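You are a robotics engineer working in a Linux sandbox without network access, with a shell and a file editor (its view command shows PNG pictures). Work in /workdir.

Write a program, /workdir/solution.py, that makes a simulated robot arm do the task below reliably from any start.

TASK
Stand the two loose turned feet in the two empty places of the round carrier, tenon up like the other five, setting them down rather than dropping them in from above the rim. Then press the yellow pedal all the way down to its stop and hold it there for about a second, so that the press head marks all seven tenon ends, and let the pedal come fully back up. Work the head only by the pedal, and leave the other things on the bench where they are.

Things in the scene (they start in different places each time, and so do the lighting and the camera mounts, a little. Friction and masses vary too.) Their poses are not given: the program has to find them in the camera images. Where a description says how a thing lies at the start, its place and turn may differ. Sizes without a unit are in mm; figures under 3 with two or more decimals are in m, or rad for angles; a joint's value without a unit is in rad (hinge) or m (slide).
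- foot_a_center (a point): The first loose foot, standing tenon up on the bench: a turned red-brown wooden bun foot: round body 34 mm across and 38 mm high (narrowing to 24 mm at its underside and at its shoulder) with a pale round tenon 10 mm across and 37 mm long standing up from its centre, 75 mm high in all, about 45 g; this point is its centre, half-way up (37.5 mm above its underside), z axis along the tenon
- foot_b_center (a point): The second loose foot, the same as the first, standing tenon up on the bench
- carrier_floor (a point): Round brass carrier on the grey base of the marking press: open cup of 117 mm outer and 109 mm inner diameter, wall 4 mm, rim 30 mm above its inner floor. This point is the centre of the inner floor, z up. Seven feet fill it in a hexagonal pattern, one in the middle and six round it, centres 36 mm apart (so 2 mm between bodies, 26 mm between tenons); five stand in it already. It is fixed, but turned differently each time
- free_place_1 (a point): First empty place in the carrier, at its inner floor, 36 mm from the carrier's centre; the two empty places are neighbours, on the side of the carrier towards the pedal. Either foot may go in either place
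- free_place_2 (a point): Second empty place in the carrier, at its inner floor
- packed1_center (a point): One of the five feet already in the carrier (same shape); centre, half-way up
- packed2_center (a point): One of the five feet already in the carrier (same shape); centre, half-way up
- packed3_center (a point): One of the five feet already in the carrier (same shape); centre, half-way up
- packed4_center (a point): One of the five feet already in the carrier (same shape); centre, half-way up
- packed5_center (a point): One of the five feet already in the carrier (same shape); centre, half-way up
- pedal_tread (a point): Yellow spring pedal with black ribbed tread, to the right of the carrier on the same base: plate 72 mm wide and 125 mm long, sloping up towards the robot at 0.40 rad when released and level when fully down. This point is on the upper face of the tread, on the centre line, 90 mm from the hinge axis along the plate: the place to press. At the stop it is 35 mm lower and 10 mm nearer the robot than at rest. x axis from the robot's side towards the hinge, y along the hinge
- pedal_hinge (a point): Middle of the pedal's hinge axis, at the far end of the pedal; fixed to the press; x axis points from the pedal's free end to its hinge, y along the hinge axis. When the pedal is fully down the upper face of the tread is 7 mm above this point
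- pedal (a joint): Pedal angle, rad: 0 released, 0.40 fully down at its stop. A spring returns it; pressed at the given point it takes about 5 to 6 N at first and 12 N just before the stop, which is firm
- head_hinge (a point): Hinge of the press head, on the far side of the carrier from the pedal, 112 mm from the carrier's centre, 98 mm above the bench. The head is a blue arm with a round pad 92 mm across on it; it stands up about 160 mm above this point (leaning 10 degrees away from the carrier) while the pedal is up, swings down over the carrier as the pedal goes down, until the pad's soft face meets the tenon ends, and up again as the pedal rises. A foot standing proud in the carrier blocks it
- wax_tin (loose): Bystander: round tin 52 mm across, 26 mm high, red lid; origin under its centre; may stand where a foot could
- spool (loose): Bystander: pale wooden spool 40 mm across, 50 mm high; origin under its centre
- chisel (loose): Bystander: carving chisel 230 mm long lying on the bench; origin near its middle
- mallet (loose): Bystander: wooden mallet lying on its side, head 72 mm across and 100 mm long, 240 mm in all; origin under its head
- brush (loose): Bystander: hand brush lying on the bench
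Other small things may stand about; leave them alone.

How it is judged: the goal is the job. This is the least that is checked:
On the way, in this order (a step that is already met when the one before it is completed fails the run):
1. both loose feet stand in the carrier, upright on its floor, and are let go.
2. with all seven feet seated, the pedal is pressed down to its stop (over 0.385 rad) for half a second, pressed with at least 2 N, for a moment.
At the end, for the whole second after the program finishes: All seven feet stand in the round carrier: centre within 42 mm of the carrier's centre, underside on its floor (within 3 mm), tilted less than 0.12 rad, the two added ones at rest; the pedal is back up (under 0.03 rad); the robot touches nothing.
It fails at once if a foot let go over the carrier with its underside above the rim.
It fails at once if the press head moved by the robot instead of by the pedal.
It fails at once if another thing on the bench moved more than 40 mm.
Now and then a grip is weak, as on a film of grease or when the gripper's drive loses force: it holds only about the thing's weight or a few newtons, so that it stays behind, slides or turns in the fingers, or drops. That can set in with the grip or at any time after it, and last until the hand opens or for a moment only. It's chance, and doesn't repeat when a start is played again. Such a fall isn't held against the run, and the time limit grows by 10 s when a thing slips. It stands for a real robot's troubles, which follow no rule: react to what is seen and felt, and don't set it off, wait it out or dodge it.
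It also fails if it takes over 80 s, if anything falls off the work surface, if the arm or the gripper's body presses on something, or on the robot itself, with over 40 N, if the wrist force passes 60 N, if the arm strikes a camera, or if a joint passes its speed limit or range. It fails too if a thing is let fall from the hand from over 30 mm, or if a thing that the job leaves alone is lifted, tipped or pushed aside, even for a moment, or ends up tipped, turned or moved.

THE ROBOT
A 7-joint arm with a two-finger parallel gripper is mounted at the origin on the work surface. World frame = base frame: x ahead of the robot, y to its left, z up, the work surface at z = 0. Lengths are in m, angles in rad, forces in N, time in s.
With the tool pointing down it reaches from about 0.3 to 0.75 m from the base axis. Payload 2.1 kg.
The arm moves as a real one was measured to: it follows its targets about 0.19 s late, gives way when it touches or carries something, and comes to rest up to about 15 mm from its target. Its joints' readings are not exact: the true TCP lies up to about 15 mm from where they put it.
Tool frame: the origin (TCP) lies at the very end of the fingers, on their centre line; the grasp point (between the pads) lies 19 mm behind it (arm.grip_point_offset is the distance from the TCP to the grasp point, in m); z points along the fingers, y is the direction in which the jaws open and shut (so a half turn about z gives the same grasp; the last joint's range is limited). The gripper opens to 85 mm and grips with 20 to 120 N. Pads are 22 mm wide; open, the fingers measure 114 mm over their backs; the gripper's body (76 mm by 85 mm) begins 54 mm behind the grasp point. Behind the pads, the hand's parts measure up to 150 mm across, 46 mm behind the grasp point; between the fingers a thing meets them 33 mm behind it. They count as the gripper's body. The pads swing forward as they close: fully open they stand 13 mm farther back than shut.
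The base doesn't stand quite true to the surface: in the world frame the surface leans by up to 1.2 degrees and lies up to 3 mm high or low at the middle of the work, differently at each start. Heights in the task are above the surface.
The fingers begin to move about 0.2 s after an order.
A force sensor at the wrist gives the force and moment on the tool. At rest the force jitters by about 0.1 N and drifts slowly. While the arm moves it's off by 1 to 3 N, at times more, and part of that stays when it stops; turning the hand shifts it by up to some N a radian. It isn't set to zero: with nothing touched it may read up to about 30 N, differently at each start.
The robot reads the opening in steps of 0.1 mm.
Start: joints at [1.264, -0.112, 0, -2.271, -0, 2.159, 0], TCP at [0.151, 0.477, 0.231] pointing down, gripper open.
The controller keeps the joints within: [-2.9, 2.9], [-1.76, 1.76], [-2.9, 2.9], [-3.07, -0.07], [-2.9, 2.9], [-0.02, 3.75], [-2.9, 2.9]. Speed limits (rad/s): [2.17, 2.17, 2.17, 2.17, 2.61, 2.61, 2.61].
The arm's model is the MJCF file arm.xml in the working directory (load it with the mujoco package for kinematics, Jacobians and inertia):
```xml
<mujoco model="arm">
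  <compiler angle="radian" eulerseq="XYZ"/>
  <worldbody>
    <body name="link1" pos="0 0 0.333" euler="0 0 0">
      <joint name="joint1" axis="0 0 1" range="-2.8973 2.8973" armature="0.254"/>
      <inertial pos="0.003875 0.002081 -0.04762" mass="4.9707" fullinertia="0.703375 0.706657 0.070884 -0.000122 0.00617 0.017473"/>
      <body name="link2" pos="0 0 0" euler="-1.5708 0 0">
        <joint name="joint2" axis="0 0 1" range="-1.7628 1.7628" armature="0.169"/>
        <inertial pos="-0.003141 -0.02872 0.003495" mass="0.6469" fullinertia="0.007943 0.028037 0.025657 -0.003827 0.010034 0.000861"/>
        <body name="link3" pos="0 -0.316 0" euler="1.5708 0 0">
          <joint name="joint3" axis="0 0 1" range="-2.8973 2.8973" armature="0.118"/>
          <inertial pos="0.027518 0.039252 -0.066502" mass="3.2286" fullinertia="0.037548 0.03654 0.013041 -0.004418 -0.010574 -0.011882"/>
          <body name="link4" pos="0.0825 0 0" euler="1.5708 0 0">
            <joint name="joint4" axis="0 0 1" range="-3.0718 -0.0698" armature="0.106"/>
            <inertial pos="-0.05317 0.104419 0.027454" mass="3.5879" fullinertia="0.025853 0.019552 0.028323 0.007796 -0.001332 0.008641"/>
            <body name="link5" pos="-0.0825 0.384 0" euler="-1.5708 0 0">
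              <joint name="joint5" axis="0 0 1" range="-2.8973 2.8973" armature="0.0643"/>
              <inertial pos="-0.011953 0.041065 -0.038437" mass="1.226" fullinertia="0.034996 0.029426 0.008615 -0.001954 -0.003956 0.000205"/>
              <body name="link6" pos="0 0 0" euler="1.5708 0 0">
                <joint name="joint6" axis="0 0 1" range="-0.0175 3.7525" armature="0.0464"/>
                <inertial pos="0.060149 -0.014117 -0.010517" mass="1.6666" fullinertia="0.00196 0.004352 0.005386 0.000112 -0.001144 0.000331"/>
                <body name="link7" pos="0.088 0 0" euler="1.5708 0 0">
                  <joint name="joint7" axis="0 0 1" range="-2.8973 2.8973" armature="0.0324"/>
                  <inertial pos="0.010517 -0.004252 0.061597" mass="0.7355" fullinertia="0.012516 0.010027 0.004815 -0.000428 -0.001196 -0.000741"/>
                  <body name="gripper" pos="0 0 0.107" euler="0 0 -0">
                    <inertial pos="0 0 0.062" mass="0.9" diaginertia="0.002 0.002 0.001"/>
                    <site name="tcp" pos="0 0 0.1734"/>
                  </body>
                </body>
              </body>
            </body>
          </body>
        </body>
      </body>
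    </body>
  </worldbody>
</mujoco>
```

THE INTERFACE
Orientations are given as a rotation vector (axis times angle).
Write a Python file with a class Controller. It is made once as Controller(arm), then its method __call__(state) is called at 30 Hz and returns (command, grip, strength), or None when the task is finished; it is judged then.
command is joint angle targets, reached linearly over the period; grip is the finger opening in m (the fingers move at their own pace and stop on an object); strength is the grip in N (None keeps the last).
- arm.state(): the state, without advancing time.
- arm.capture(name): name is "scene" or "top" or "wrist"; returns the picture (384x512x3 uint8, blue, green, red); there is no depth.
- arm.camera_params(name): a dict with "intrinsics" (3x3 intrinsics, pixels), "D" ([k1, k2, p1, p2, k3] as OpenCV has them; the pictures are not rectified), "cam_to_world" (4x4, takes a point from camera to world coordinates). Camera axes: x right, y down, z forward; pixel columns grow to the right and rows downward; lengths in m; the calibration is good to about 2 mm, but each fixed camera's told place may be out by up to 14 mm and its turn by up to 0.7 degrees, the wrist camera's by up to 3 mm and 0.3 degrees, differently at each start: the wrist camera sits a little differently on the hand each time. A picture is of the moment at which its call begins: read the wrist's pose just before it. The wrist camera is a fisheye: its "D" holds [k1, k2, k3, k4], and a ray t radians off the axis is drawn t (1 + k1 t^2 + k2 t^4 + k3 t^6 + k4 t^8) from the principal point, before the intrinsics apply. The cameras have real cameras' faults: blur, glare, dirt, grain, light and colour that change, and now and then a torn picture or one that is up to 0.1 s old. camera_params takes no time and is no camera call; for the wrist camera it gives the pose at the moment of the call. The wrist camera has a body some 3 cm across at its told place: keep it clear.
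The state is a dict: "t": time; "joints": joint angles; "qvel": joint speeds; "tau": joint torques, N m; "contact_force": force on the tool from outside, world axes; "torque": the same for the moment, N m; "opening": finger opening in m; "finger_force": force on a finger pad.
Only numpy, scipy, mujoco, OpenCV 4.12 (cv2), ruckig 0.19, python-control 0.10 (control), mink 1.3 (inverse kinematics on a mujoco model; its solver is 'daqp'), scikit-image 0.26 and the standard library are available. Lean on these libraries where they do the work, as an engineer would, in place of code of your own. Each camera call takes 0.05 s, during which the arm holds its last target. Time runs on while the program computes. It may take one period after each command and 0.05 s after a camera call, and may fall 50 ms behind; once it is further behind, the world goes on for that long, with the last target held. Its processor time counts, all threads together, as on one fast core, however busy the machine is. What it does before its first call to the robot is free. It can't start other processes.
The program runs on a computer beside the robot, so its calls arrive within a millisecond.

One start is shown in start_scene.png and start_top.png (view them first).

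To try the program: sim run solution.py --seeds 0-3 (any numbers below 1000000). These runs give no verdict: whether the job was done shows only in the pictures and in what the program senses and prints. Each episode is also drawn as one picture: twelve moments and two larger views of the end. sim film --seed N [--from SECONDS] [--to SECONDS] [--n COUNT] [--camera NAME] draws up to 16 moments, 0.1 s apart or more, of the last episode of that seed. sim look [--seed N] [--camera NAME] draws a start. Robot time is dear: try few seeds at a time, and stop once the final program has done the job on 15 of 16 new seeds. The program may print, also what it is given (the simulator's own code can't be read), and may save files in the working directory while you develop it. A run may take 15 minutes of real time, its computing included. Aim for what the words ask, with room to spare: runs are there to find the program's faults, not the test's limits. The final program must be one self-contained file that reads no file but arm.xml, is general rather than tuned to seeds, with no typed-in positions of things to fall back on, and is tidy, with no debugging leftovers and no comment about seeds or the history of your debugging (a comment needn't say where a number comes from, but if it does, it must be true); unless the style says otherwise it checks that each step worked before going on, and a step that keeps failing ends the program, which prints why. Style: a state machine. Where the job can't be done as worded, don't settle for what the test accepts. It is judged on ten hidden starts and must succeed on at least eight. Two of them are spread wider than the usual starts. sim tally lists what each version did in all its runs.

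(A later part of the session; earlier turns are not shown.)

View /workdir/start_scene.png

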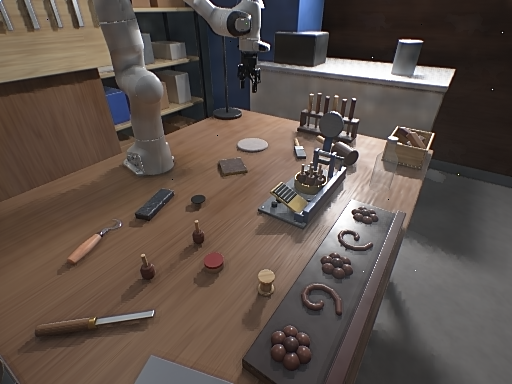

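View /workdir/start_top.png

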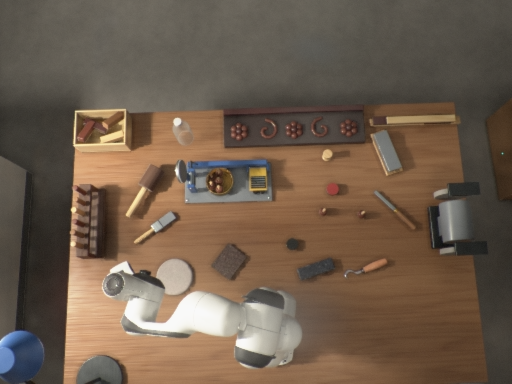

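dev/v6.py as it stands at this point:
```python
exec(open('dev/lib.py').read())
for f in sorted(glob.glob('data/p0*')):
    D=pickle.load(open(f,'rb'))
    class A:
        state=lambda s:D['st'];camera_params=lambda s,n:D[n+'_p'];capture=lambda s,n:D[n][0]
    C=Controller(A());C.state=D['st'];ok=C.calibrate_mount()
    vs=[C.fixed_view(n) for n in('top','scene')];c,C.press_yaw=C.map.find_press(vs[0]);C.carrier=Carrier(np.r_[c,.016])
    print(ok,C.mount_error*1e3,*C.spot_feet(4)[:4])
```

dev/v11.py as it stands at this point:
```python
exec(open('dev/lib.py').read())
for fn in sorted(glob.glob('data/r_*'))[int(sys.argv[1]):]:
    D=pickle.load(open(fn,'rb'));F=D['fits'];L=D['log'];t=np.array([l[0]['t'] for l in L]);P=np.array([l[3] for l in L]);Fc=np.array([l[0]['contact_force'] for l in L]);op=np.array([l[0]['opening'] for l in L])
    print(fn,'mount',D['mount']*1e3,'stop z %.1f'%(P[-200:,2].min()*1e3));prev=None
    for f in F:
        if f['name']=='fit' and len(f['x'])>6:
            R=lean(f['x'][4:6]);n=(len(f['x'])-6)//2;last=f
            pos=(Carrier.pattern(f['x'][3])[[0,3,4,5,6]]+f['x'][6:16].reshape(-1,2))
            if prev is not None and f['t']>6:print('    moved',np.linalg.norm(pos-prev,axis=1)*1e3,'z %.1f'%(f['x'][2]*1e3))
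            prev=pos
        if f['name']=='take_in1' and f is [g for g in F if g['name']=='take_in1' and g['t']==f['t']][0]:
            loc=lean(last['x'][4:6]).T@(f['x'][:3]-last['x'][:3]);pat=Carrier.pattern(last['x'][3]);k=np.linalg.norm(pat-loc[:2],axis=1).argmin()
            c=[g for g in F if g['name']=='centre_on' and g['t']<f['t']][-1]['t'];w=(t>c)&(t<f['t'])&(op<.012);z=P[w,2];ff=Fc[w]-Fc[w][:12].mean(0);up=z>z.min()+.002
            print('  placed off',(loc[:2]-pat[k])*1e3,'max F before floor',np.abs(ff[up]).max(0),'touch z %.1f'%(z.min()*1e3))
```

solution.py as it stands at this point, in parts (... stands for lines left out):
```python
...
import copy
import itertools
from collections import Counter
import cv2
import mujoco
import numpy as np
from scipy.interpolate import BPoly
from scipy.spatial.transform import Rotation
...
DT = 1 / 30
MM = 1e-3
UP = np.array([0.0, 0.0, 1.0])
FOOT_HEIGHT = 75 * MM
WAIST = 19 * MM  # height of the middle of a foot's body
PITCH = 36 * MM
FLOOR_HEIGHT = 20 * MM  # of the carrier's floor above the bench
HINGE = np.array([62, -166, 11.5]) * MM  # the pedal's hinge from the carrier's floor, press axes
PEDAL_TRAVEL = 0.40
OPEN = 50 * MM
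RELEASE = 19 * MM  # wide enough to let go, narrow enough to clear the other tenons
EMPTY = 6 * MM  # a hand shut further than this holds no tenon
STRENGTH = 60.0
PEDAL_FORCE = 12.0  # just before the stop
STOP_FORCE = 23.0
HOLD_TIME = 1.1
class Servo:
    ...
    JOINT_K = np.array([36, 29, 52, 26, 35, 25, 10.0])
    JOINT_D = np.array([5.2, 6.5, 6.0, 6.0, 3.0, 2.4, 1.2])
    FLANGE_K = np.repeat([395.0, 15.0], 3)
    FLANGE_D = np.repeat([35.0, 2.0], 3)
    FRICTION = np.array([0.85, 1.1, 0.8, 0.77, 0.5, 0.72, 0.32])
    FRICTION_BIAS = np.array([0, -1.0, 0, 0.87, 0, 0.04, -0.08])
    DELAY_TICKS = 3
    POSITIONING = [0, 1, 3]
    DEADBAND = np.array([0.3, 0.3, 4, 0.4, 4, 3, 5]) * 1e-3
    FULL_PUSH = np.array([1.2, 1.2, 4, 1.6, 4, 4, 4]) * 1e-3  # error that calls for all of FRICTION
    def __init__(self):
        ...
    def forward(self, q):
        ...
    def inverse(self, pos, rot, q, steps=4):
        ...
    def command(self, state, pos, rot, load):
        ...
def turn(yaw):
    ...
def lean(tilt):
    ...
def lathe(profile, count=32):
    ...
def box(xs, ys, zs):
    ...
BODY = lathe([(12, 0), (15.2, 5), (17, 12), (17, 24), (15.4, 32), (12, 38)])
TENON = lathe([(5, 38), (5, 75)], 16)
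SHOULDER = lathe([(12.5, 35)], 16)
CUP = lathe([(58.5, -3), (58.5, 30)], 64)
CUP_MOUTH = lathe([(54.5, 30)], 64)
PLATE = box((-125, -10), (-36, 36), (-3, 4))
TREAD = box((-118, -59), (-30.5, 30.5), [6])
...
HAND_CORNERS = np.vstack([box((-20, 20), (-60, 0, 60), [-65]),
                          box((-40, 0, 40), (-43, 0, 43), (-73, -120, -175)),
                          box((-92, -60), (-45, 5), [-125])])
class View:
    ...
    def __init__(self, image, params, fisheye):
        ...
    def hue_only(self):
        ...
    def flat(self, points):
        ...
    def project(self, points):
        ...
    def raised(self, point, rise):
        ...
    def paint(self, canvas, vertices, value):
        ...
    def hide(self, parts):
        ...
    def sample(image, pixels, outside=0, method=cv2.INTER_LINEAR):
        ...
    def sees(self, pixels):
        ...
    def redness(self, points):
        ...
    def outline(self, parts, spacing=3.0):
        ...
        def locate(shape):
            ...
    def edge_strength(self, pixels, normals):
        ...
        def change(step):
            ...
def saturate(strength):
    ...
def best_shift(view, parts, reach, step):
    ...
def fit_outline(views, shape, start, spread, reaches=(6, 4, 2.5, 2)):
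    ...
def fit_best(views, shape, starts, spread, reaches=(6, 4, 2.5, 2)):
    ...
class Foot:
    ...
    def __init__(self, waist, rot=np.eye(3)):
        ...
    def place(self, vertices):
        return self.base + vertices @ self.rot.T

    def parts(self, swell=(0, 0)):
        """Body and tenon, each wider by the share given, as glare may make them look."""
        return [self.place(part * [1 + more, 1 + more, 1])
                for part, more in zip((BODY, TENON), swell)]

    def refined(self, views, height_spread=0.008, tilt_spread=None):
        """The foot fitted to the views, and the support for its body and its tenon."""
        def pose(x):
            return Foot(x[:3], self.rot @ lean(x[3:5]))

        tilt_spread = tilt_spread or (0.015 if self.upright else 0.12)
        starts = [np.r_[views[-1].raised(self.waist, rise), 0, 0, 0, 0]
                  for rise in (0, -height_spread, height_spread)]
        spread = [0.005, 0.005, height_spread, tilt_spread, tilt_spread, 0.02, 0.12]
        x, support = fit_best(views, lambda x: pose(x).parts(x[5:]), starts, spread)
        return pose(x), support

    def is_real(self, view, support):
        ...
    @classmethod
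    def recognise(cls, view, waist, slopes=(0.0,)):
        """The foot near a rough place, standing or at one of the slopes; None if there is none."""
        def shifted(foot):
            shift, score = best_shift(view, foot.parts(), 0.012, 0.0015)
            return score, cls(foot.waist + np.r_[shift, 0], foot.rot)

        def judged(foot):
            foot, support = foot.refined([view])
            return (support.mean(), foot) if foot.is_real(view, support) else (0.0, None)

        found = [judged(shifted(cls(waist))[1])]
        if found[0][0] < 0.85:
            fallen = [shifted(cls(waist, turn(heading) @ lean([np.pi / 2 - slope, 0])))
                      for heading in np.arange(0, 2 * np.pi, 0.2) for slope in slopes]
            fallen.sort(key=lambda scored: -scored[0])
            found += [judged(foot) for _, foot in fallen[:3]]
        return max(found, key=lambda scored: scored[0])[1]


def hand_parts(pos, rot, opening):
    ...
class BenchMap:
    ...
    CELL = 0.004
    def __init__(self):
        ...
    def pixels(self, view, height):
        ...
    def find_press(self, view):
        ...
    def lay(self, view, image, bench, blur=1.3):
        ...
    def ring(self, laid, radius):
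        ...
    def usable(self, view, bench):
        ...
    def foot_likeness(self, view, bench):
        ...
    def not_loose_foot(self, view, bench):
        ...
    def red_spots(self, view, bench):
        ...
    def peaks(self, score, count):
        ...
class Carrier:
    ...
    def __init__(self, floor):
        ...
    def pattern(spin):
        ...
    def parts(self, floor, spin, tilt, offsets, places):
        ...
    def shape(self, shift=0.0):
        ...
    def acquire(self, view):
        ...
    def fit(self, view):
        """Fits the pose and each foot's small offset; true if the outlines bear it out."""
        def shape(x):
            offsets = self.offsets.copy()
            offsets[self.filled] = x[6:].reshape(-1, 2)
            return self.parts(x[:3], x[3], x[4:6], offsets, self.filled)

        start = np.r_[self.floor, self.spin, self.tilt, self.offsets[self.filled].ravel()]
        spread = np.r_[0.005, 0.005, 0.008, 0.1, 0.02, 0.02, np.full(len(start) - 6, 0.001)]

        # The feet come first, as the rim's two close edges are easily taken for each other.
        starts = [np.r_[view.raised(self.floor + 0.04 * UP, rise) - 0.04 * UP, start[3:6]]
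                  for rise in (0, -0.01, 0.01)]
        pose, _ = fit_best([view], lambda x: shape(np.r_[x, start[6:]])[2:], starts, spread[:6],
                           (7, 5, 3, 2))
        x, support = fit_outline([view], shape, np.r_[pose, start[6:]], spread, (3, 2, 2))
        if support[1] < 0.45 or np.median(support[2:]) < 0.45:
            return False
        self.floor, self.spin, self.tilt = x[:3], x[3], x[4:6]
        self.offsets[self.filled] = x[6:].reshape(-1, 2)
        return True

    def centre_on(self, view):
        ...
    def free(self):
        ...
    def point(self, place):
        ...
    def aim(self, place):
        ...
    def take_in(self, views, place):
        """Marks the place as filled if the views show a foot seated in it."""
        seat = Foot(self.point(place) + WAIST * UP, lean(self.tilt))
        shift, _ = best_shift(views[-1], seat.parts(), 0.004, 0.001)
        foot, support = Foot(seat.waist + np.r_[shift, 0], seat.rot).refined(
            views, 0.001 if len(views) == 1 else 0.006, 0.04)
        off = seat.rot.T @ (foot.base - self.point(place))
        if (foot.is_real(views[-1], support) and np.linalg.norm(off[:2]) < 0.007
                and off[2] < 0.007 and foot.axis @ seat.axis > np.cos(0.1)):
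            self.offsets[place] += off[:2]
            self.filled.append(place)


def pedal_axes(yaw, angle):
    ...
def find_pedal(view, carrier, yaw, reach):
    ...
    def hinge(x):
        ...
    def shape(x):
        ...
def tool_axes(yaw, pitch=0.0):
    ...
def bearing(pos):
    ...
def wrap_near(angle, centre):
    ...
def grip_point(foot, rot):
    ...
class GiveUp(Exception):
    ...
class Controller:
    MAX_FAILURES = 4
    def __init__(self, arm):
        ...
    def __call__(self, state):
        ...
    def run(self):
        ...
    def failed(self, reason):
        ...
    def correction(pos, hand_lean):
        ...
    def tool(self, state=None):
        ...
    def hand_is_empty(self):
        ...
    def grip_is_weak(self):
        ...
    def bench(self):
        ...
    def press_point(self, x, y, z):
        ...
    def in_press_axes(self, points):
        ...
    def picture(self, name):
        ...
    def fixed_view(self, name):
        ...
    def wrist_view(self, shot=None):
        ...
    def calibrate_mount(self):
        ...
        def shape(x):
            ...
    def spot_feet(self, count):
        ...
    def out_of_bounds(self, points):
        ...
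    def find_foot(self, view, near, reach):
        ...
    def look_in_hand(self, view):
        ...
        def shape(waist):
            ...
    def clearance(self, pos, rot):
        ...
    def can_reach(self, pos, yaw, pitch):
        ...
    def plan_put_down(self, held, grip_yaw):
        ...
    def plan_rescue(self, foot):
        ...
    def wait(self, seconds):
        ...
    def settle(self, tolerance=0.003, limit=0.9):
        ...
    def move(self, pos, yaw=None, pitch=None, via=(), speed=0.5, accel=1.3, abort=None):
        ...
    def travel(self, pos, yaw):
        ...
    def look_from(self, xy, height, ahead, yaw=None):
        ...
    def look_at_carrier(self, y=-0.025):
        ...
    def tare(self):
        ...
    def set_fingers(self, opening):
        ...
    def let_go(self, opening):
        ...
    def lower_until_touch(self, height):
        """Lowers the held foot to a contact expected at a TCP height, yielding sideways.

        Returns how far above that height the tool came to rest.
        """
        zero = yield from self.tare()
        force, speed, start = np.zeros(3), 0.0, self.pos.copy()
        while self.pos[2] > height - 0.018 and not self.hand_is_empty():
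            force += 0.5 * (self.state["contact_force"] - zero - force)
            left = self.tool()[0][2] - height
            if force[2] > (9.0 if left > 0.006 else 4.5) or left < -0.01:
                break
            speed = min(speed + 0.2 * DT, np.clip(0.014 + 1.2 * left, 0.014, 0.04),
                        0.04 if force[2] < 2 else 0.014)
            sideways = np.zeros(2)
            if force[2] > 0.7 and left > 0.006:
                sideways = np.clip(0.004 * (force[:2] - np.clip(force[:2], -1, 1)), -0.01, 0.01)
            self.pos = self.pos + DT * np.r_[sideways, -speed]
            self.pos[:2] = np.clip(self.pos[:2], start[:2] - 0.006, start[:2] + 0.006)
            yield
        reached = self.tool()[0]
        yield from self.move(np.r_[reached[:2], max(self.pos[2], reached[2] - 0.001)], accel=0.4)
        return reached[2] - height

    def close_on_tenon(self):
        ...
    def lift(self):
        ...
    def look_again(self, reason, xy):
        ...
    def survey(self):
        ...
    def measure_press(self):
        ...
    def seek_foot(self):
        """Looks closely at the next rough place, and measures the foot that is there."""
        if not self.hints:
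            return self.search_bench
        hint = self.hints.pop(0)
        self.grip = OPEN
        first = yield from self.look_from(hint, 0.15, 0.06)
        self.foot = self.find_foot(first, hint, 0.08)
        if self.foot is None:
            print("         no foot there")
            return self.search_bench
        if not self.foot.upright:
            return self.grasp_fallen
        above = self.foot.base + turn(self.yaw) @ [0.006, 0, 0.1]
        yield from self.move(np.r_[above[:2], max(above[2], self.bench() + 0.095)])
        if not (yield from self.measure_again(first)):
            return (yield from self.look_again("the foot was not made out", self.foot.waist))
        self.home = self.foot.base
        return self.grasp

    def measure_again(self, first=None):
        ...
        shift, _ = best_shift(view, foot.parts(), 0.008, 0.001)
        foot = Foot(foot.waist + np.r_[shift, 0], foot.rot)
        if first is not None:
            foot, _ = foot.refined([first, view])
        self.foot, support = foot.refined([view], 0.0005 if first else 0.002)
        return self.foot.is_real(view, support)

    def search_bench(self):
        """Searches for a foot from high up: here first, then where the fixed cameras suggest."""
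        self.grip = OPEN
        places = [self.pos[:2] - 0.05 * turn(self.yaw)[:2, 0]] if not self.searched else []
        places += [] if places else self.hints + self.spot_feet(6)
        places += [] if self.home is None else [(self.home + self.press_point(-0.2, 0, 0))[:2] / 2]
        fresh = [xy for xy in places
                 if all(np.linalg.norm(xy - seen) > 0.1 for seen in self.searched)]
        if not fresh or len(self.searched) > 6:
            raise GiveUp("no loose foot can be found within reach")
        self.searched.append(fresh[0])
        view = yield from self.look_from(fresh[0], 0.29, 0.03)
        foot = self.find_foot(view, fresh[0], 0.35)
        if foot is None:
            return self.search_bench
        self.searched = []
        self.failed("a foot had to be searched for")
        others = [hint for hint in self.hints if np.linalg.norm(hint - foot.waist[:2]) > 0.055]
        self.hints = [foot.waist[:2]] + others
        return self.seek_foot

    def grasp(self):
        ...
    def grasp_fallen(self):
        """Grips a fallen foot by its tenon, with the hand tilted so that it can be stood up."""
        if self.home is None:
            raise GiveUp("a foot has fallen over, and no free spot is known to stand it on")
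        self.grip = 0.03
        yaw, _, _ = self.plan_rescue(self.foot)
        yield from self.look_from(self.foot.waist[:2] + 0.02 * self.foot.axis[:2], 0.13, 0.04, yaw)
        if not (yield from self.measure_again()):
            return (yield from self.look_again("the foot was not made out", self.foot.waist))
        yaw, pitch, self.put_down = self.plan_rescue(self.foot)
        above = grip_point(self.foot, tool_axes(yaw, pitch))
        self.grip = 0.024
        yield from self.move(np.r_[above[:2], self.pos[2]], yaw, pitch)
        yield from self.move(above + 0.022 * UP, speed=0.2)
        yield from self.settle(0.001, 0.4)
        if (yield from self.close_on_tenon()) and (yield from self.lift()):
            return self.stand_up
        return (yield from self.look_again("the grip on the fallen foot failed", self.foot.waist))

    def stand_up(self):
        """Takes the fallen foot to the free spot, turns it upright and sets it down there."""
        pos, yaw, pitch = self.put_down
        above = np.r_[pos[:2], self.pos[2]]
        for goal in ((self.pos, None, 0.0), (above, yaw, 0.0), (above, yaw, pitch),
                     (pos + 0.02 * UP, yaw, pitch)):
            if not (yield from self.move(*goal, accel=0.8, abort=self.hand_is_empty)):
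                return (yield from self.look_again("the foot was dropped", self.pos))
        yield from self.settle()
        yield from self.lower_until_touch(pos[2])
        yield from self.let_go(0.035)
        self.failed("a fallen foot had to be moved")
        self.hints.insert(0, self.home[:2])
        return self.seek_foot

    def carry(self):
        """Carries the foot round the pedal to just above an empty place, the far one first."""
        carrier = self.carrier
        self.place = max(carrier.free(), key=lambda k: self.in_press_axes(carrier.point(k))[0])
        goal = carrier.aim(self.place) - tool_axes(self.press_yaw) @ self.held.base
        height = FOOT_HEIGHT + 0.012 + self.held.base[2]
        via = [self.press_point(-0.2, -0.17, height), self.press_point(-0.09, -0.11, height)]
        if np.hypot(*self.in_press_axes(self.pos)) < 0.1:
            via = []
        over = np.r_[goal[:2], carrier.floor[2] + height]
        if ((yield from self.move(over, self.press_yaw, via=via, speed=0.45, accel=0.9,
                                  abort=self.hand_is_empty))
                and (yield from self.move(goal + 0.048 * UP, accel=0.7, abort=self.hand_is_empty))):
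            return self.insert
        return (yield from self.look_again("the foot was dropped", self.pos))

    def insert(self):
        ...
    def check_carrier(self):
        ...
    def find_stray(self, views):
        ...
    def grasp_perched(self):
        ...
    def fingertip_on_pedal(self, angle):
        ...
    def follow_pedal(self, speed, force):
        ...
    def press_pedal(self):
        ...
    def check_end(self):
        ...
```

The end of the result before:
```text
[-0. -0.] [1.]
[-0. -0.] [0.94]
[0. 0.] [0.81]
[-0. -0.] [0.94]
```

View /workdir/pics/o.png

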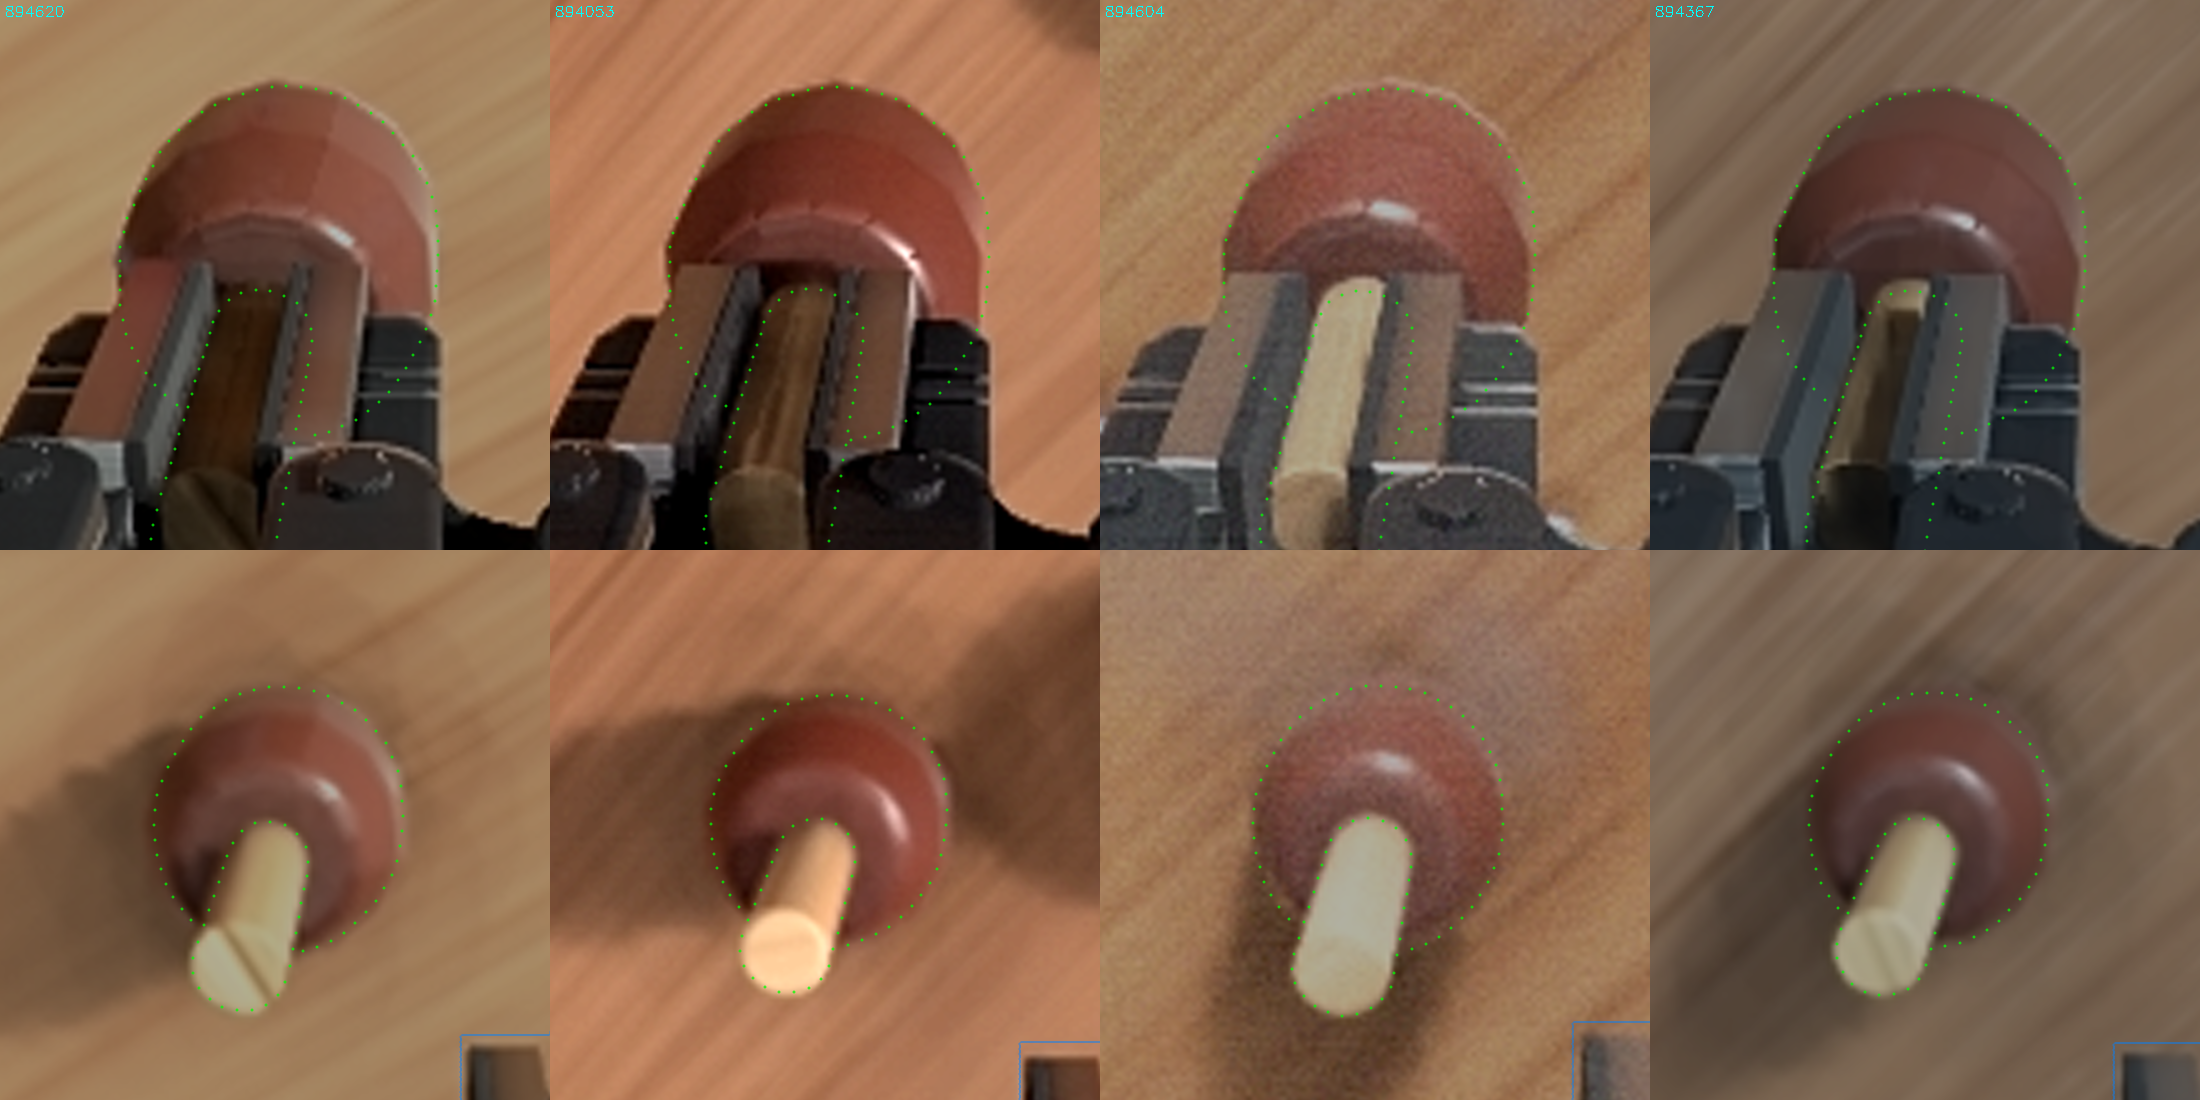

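```bash
cd /workdir; cat > dev/v13.py <<'E'
exec(open('dev/lib.py').read())
cases=[]
for fn in sorted(glob.glob('data/r_*')):
    D=pickle.load(open(fn,'rb'));F=D['fits'];L=D['log'];t=np.array([l[0]['t'] for l in L]);P=np.array([l[3] for l in L]);op=np.array([l[0]['opening'] for l in L]);ff=np.array([l[0]['finger_force'] for l in L])
    if '179570' in fn:continue
    C=Controller(None);C.mount_error=D['mount'];C.hand_lean=D['lean']
    for f in F:
        if f['name'] in('seek_foot','measure_again1') and (not cases or cases[-1]['key']!=(fn,f['shot'])):
            i=np.argmax((t>f['t'])&(ff>40));j=i+np.argmax(ff[i:]<20)
            if t[j]-t[i]<5:continue
            k=i+90+np.argmin(P[i+90:j,2]);nx=[g for g in F if g['name']=='fit' and g['t']>t[j]]
            cases.append(dict(key=(fn,f['shot']),v=[C.wrist_view(D['shots'][f['shot']+d][1:]) for d in(-1,0)],w=f['x'][:3]+(WAIST*UP if f['name']=='seek_foot' else 0),dz=P[i,2]-P[k,2],cv=C.wrist_view(D['shots'][nx[0]['shot']][1:]),cx=[g for g in nx if g['shot']==nx[0]['shot']][-1]['x'],op=op[i+30],place=P[k,:2]))
print(len(cases),np.array([c['op']*1e3 for c in cases]))
for prof in ([(12,0),(15.2,5),(17,12),(17,24),(15.4,32),(12,38)],[(12,0),(16.8,12),(16.8,27),(12,38)],[(12,0),(16.8,9),(16.8,27),(12,38)],[(12,0),(16.5,12),(16.5,27),(12,38)]):
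  BODY=lathe(prof)
  for c in cases:
    K=Carrier(c['cx'][:3]);x=c['cx'][:6]
    def sh(x):
        p=K.parts(x[:3],x[3],x[4:6],K.offsets,K.filled);R=lean(x[4:6]);out=[x[:3]+lathe([(58.5+x[8],-3),(58.5+x[8],30)],64)@R.T,x[:3]+lathe([(54.5-x[8],30)],64)@R.T]
        ft=[Foot(x[:3]+R@np.r_[xy,WAIST],R).parts(x[6:8]) for xy in K.pattern(x[3])[K.filled]]
        return out+[a[0] for a in ft]+[a[1] for a in ft]
    y,q=fit_outline([c['cv']],sh,np.r_[x,0,0,0],[.005,.005,.008,.1,.02,.02,.02,.12,.6],(3,2,2));c['y']=y
    c['floor']=y[2]+(c['place']-y[:2])@-y[4:6]
  print(prof);print(' floor swell-fit minus old',np.array([c['y'][2]-c['cx'][2] for c in cases])*1e3,'swell',np.mean([c['y'][6:] for c in cases],0))
  for ts,bs in((.015,.02),(.005,.02),(.015,.005),(.015,.06)):
    E=[];E1=[]
    for c in cases:
        pose=lambda x:Foot(x[:3],lean(x[3:5]))
        fit=lambda vs:fit_best(vs,lambda x:pose(x).parts(x[5:]),[np.r_[c['v'][1].raised(c['w'],r),c['y'][4:6],0,0] for r in(0,-.008,.008)],[.005,.005,.008,ts,ts,bs,.12])[0]
        tr=c['floor']+c['dz']+WAIST;E.append(fit(c['v'])[2]-tr);E1.append(fit(c['v'][1:])[2]-tr)
    E=np.array(E)*1e3;E1=np.array(E1)*1e3;print('  ',ts,bs,E.round(0),E.mean().round(1),E.std().round(1),'single',E1.mean().round(1),E1.std().round(1))
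E
python dev/v13.py
```

```text
12 [7.85 7.85 7.97 8.33 8.09 8.21 7.97 7.97 7.97 7.85 8.33 8.21]
[(12, 0), (15.2, 5), (17, 12), (17, 24), (15.4, 32), (12, 38)]
 floor swell-fit minus old [-0.17  0.36  0.6  -0.17  0.    0.07  1.2   1.05  0.08  0.96 -0.11 -0.09] swell [ 0.01  0.03 -0.36]
   0.015 0.02 [  0.  -1.  -3.  -4.  -7.  -8.  -3.  -4.   2.   2. -10.  -6.] -3.5 3.8 single -6.5 5.8
   0.005 0.02 [ -2.  -1.  -3.  -6.  -6.  -9.  -3.  -5.   2.   2. -10.  -7.] -4.0 3.7 single -7.2 6.5
   0.015 0.005 [ 0. -2. -3. -6. -6. -7. -3. -5.  1.  2. -8. -9.] -3.8 3.6 single -7.6 5.4
   0.015 0.06 [-1. -0. -4. -4. -5. -7. -3. -3.  2.  3. -8. -7.] -3.0 3.3 single -4.9 6.2
[(12, 0), (16.8, 12), (16.8, 27), (12, 38)]
 floor swell-fit minus old [-0.17  0.28  0.5  -0.34 -0.09  0.01  1.07  0.91  0.09  1.26 -0.22 -0.17] swell [ 0.01  0.02 -0.34]
   0.015 0.02 [ -1.  -1.  -3.  -4.  -7.  -8.  -3.  -3.   2.   2. -10.  -6.] -3.4 3.6 single -6.7 5.9
   0.005 0.02 [-0. -1. -3. -5. -7. -7. -3. -4.  1.  2. -9. -6.] -3.4 3.5 single -7.0 5.8
   0.015 0.005 [  0.  -2.  -3.  -6.  -6.  -8.  -3.  -4.   1.   1. -10.  -8.] -3.9 3.6 single -6.4 4.3
   0.015 0.06 [-3. -1. -3. -4. -5. -6. -3. -3.  2.  3. -7. -5.] -2.9 3.1 single -5.7 6.6
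[(12, 0), (16.8, 9), (16.8, 27), (12, 38)]
 floor swell-fit minus old [-0.12  0.4   0.57 -0.17 -0.04  0.08  1.18  0.99 -0.19  1.31 -0.11 -0.09] swell [ 0.01  0.03 -0.35]
   0.015 0.02 [-0. -1. -3. -4. -7. -8. -3. -3.  2.  3. -6. -6.] -3.0 3.3 single -6.5 4.8
   0.005 0.02 [-3. -1. -3. -5. -5. -7. -3. -4.  2.  3. -8. -7.] -3.5 3.2 single -6.4 3.7
   0.015 0.005 [-2. -2. -3. -5. -7. -8. -4. -5.  2.  1. -9. -9.] -4.1 3.4 single -8.0 4.4
   0.015 0.06 [-0. -1. -2. -3. -5. -8. -2. -3.  3.  3. -8. -5.] -2.6 3.5 single -7.3 4.0
[(12, 0), (16.5, 12), (16.5, 27), (12, 38)]
 floor swell-fit minus old [-0.15  0.32  0.49 -0.29 -0.04  0.04  1.12  0.96 -0.2   1.38 -0.2  -0.19] swell [ 0.03  0.02 -0.35]
   0.015 0.02 [  0.  -1.  -2.  -4.  -5.  -7.  -3.  -4.   3.   2. -11.  -6.] -3.2 3.9 single -4.6 6.0
   0.005 0.02 [ 1. -0. -3. -5. -6. -8. -3. -4.  2.  2. -6. -5.] -2.8 3.1 single -5.1 6.1
   0.015 0.005 [  1.  -1.  -3.  -5.  -7.  -7.  -3.  -4.   2.   2. -10.  -5.] -3.1 3.6 single -4.7 5.4
   0.015 0.06 [-1. -1. -3. -4. -5. -8. -3. -3.  3.  3. -7. -7.] -3.0 3.4 single -6.7 5.9
```

```bash
cd /workdir; python - <<'E'
exec(open('dev/ed.py').read());e=Ed()
e.rep("[(12, 0), (15.2, 5), (17, 12), (17, 24), (15.4, 32), (12, 38)]","[(12, 0), (16.8, 11), (16.8, 27), (12, 38)]")
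e.rep("(0.015 if self.upright else 0.12)","(0.008 if self.upright else 0.12)");e.rep("tilt_spread, 0.02, 0.12]","tilt_spread, 0.04, 0.12]")
e.rep('''        start = np.r_[self.floor, self.spin, self.tilt, self.offsets[self.filled].ravel()]
''','''        start = np.r_[self.floor, self.spin, self.tilt, np.zeros(10),
                      self.offsets[self.filled[5:]].ravel()]
''')
e.span("        above = self.foot.base + turn(self.yaw) @ [0.006","    def search_bench",'''        return self.measure_foot

    def measure_foot(self):
        """Measures an upright foot from two places at one height, for the parallax."""
        base = self.foot.base
        above = np.r_[base[:2], max(base[2], self.bench() - 0.005) + 0.102]
        ahead = np.clip(0.75 - np.linalg.norm(base[:2]), 0.025, 0.08)
        views = []
        for offset in ([ahead, -np.sqrt(0.08**2 - ahead**2), 0], [0.006, 0, 0]):
            yield from self.move(above + turn(self.yaw) @ offset)
            yield from self.settle()
            views.append(self.wrist_view())
        foot = Foot(self.foot.waist, lean(self.carrier.tilt)).shifted(views[0], 0.006)[1]
        foot, _ = foot.refined(views)
        self.foot, support = Foot(foot.waist, lean(self.carrier.tilt)).refined(views[1:], 0.0005)
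        if not self.foot.is_real(views[1], support):
            return (yield from self.look_again("the foot was not made out", base))
        self.home = self.foot.base
        return self.grasp

''')
e.rep('''        yield from self.look_from(self.foot.waist[:2] + 0.02 * self.foot.axis[:2], 0.13, 0.04, yaw)
        if not (yield from self.measure_again()):
''','''        middle = self.foot.waist + 0.02 * self.foot.axis
        view = yield from self.look_from(middle[:2], 0.13, 0.05, yaw)
        self.foot, support = self.foot.shifted(view, 0.012)[1].refined([view], 0.002)
        if not self.foot.is_real(view, support):
''')
e.rep('''    def refined(self''','''    def shifted(self, view, reach):
        """A score for the horizontal shift that best matches the view, and the shifted foot."""
        shift, score = best_shift(view, self.parts(), reach, max(0.001, reach / 8))
        return score, Foot(self.waist + np.r_[shift, 0], self.rot)

    def refined(self''')
e.span("        def shifted(foot):","        def judged","")
e.rep("judged(shifted(cls(waist))[1])","judged(cls(waist).shifted(view, 0.012)[1])")
e.rep("shifted(cls(waist, turn(heading) @ lean([np.pi / 2 - slope, 0])))","cls(waist, turn(heading) @ lean([np.pi / 2 - slope, 0])).shifted(view, 0.012)")
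e.span("        shift, _ = best_shift(views[-1], seat","        off =",'''        height_spread = 0.001 if len(views) == 1 else 0.006
        foot, support = seat.shifted(views[-1], 0.004)[1].refined(views, height_spread, 0.04)
''')
e.rep("height - 0.018 and","height - 0.022 and");e.rep("or left < -0.01:","or left < -0.015:")
e.save()
e=Ed('dev/v11.py');e.span("        if f['name']=='take_in1'","            c=[g","        if f['name']=='take_in1' and f is max([g for g in F if g['name']=='take_in1' and g['t']==f['t']],key=lambda g:g['q'].mean()):\n            loc=lean(last['x'][4:6]).T@(f['x'][:3]-last['x'][:3]);pat=Carrier.pattern(last['x'][3]);k=np.linalg.norm(pat-loc[:2],axis=1).argmin()\n");e.save()
E
cat > dev/tip.py <<'E'
exec(open('dev/run.py').read())
Logged=Controller
class Controller(Logged):
    tipped=False
    def grasp(s):
        if s.tipped: return (yield from super().grasp())
        s.tipped=True
        a=np.random.default_rng().uniform(-np.pi,np.pi);print('   TIP towards %.1f rel. bearing'%a);d=turn(a+s.yaw)[:,0];b=s.foot.base
        s.grip=0
        yield from s.move(b-.03*d+.1*UP);yield from s.move(b-.03*d+.062*UP);yield from s.move(b+.022*d+.062*UP,speed=.1)
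        yield from s.move(s.pos+.06*UP)
        return (yield from s.look_again('the foot was dropped',b))
E
sim run dev/tip.py --seeds 4-5; python dev/show.py -1 8 45;  cp pics/o.png pics/a.png; python dev/show.py -2 8 45
```

View /workdir/pics/a.png

View /workdir/pics/o.png

```text
seed 4: ran (71.65 s, 1.73 s of it while the program computed)
  peaks (forces smoothed over 0.04 s; joint_speed as a share of its limit): {'wrist_N': 8.41, 'joint_speed': 0.6}
  printed:
    data/r_1799224255606.pk
      0.0 s  survey
      3.1 s  measure_press
      4.2 s  seek_foot
      7.5 s  measure_foot
      9.4 s  grasp
       TIP towards -0.8 rel. bearing
             the foot was dropped
     12.4 s  seek_foot
     12.9 s  grasp_fallen
               touch short 6.5 shift [ 1.41 -1.37] held [-56.3   -0.07  -0.96] open 7.7
             the grip on the fallen foot failed
     22.1 s  seek_foot
     24.1 s  grasp_fallen
     30.4 s  stand_up
               touch short -13.7 shift [ 1.25 -0.36] held [-55.96  -0.07   1.72] open 7.7
             a fallen foot had to be moved
     36.2 s  seek_foot
     37.5 s  grasp_fallen
     42.7 s  stand_up
               touch short -12.8 shift [ 1.41 -0.5 ] held [-56.39  -0.01   1.69] open 7.7
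             a fallen foot had to be moved
     47.7 s  seek_foot
     49.0 s  grasp_fallen
     54.2 s  stand_up
               touch short -10.6 shift [ 1.37 -0.45] held [-56.33  -0.     1.62] open 7.6
             a fallen foot had to be moved
     59.0 s  seek_foot
     60.4 s  grasp_fallen
     65.7 s  stand_up
               touch short -11.0 shift [ 1.23 -0.29] held [-56.4   -0.     1.41] open 7.6
             a fallen foot had to be moved
    Giving up: a fallen foot had to be moved (4 times).
    pedal stop err -26.8 floor [600.73 180.25  23.38] lean [1.13 0.98 0.  ] mount [ 0.69 -1.38  1.14]
seed 5: ran (94.22 s, 2.46 s of it while the program computed)
  peaks (forces smoothed over 0.04 s; joint_speed as a share of its limit): {'wrist_N': 23.97, 'joint_speed': 0.96}
  printed:
    data/r_1799224255613.pk
      0.0 s  survey
      2.9 s  measure_press
      4.2 s  seek_foot
      6.5 s  measure_foot
      8.3 s  grasp
       TIP towards 2.8 rel. bearing
             the foot was dropped
     11.3 s  seek_foot
     12.1 s  grasp_fallen
               touch short 3.6 shift [0.79 0.05] held [ 57.15   0.03 -10.75] open 7.4
             the grip on the fallen foot failed
     19.5 s  seek_foot
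     21.1 s  grasp_fallen
               touch short 2.5 shift [ 1.33 -0.69] held [45.22 -0.08 27.6 ] open 7.0
             the grip on the fallen foot failed
     34.3 s  seek_foot
     37.2 s  grasp_fallen
     43.8 s  stand_up
               touch short -9.2 shift [ 0.62 -0.58] held [49.23 -0.05 21.63] open 7.6
             a fallen foot had to be moved
     51.7 s  seek_foot
     55.9 s  measure_foot
     57.8 s  grasp
     60.8 s  carry
     63.8 s  insert
               touch short -0.5 shift [0.88 0.72] held [-0.28 -0.33 50.66] open 7.9
     67.1 s  check_carrier
     68.4 s  seek_foot
     71.6 s  measure_foot
     73.6 s  grasp
     76.6 s  carry
     80.3 s  insert
               touch short -0.3 shift [0.98 0.98] held [-0.93 -0.42 50.57] open 7.7
     83.7 s  check_carrier
     85.1 s  press_pedal
     91.4 s  check_end
    Done: seven feet in the carrier, pedal pressed and back up.
    pedal stop err 1.4 floor [596.74 244.12  26.21] lean [1.16 0.83 0.  ] mount [-1.11 -2.13  0.04]
seed 4 drawn, picture: /workdir/pics/film_30_4.png
seed 5 drawn, picture: /workdir/pics/film_30_5.png
2 run
8.3 measure_foot2 [ 556.7  -227.08   19.85] [-0.    0.   -0.04] [0.68 0.75]
8.3 measure_foot1 [ 556.86 -226.17   19.8 ] [-0.    0.   -0.04] [0.84 1.  ]
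12.1 judged1 [ 524.49 -198.24   17.49] [-0.07  0.02 -0.06] [0.89 0.95]
13.2 grasp_fallen1 [ 525.75 -196.66   18.5 ] [ 0.14  0.01 -0.06] [0.88 1.  ]
21.1 judged1 [ 526.33 -198.12   13.26] [-0.04 -0.   -0.03] [0.88 1.  ]
24.8 grasp_fallen1 [ 529.89 -195.86   13.34] [-0.03 -0.   -0.05] [0.96 0.81]
37.2 judged1 [ 534.28 -203.87   17.28] [ 0.01 -0.04 -0.06] [0.96 0.97]
38.2 grasp_fallen1 [ 534.31 -203.47   16.54] [ 0.04 -0.   -0.06] [0.96 1.  ]
9.4 measure_foot2 [ 490.95 -534.75   30.72] [-0.    0.01 -0.05] [0.7  0.78]
9.4 measure_foot1 [ 490.91 -534.7    31.19] [ 0.    0.   -0.03] [0.85 0.97]
12.9 judged1 [ 483.67 -583.98   17.35] [ 0.03 -0.12 -0.  ] [1.   0.78]
14.5 grasp_fallen1 [ 482.21 -580.21   19.94] [-0.13 -0.02 -0.01] [0.94 0.85]
24.1 judged1 [ 487.1  -589.07   19.45] [-0.11  0.05 -0.01] [1.   0.83]
25.8 grasp_fallen1 [ 485.86 -587.62   17.76] [-0.05  0.    0.  ] [0.96 0.85]
37.5 judged1 [ 493.21 -537.84   19.29] [-0.12  0.1  -0.01] [1.  0.8]
38.3 grasp_fallen1 [ 493.52 -538.2    17.58] [-0.03  0.01 -0.  ] [0.96 0.78]
```

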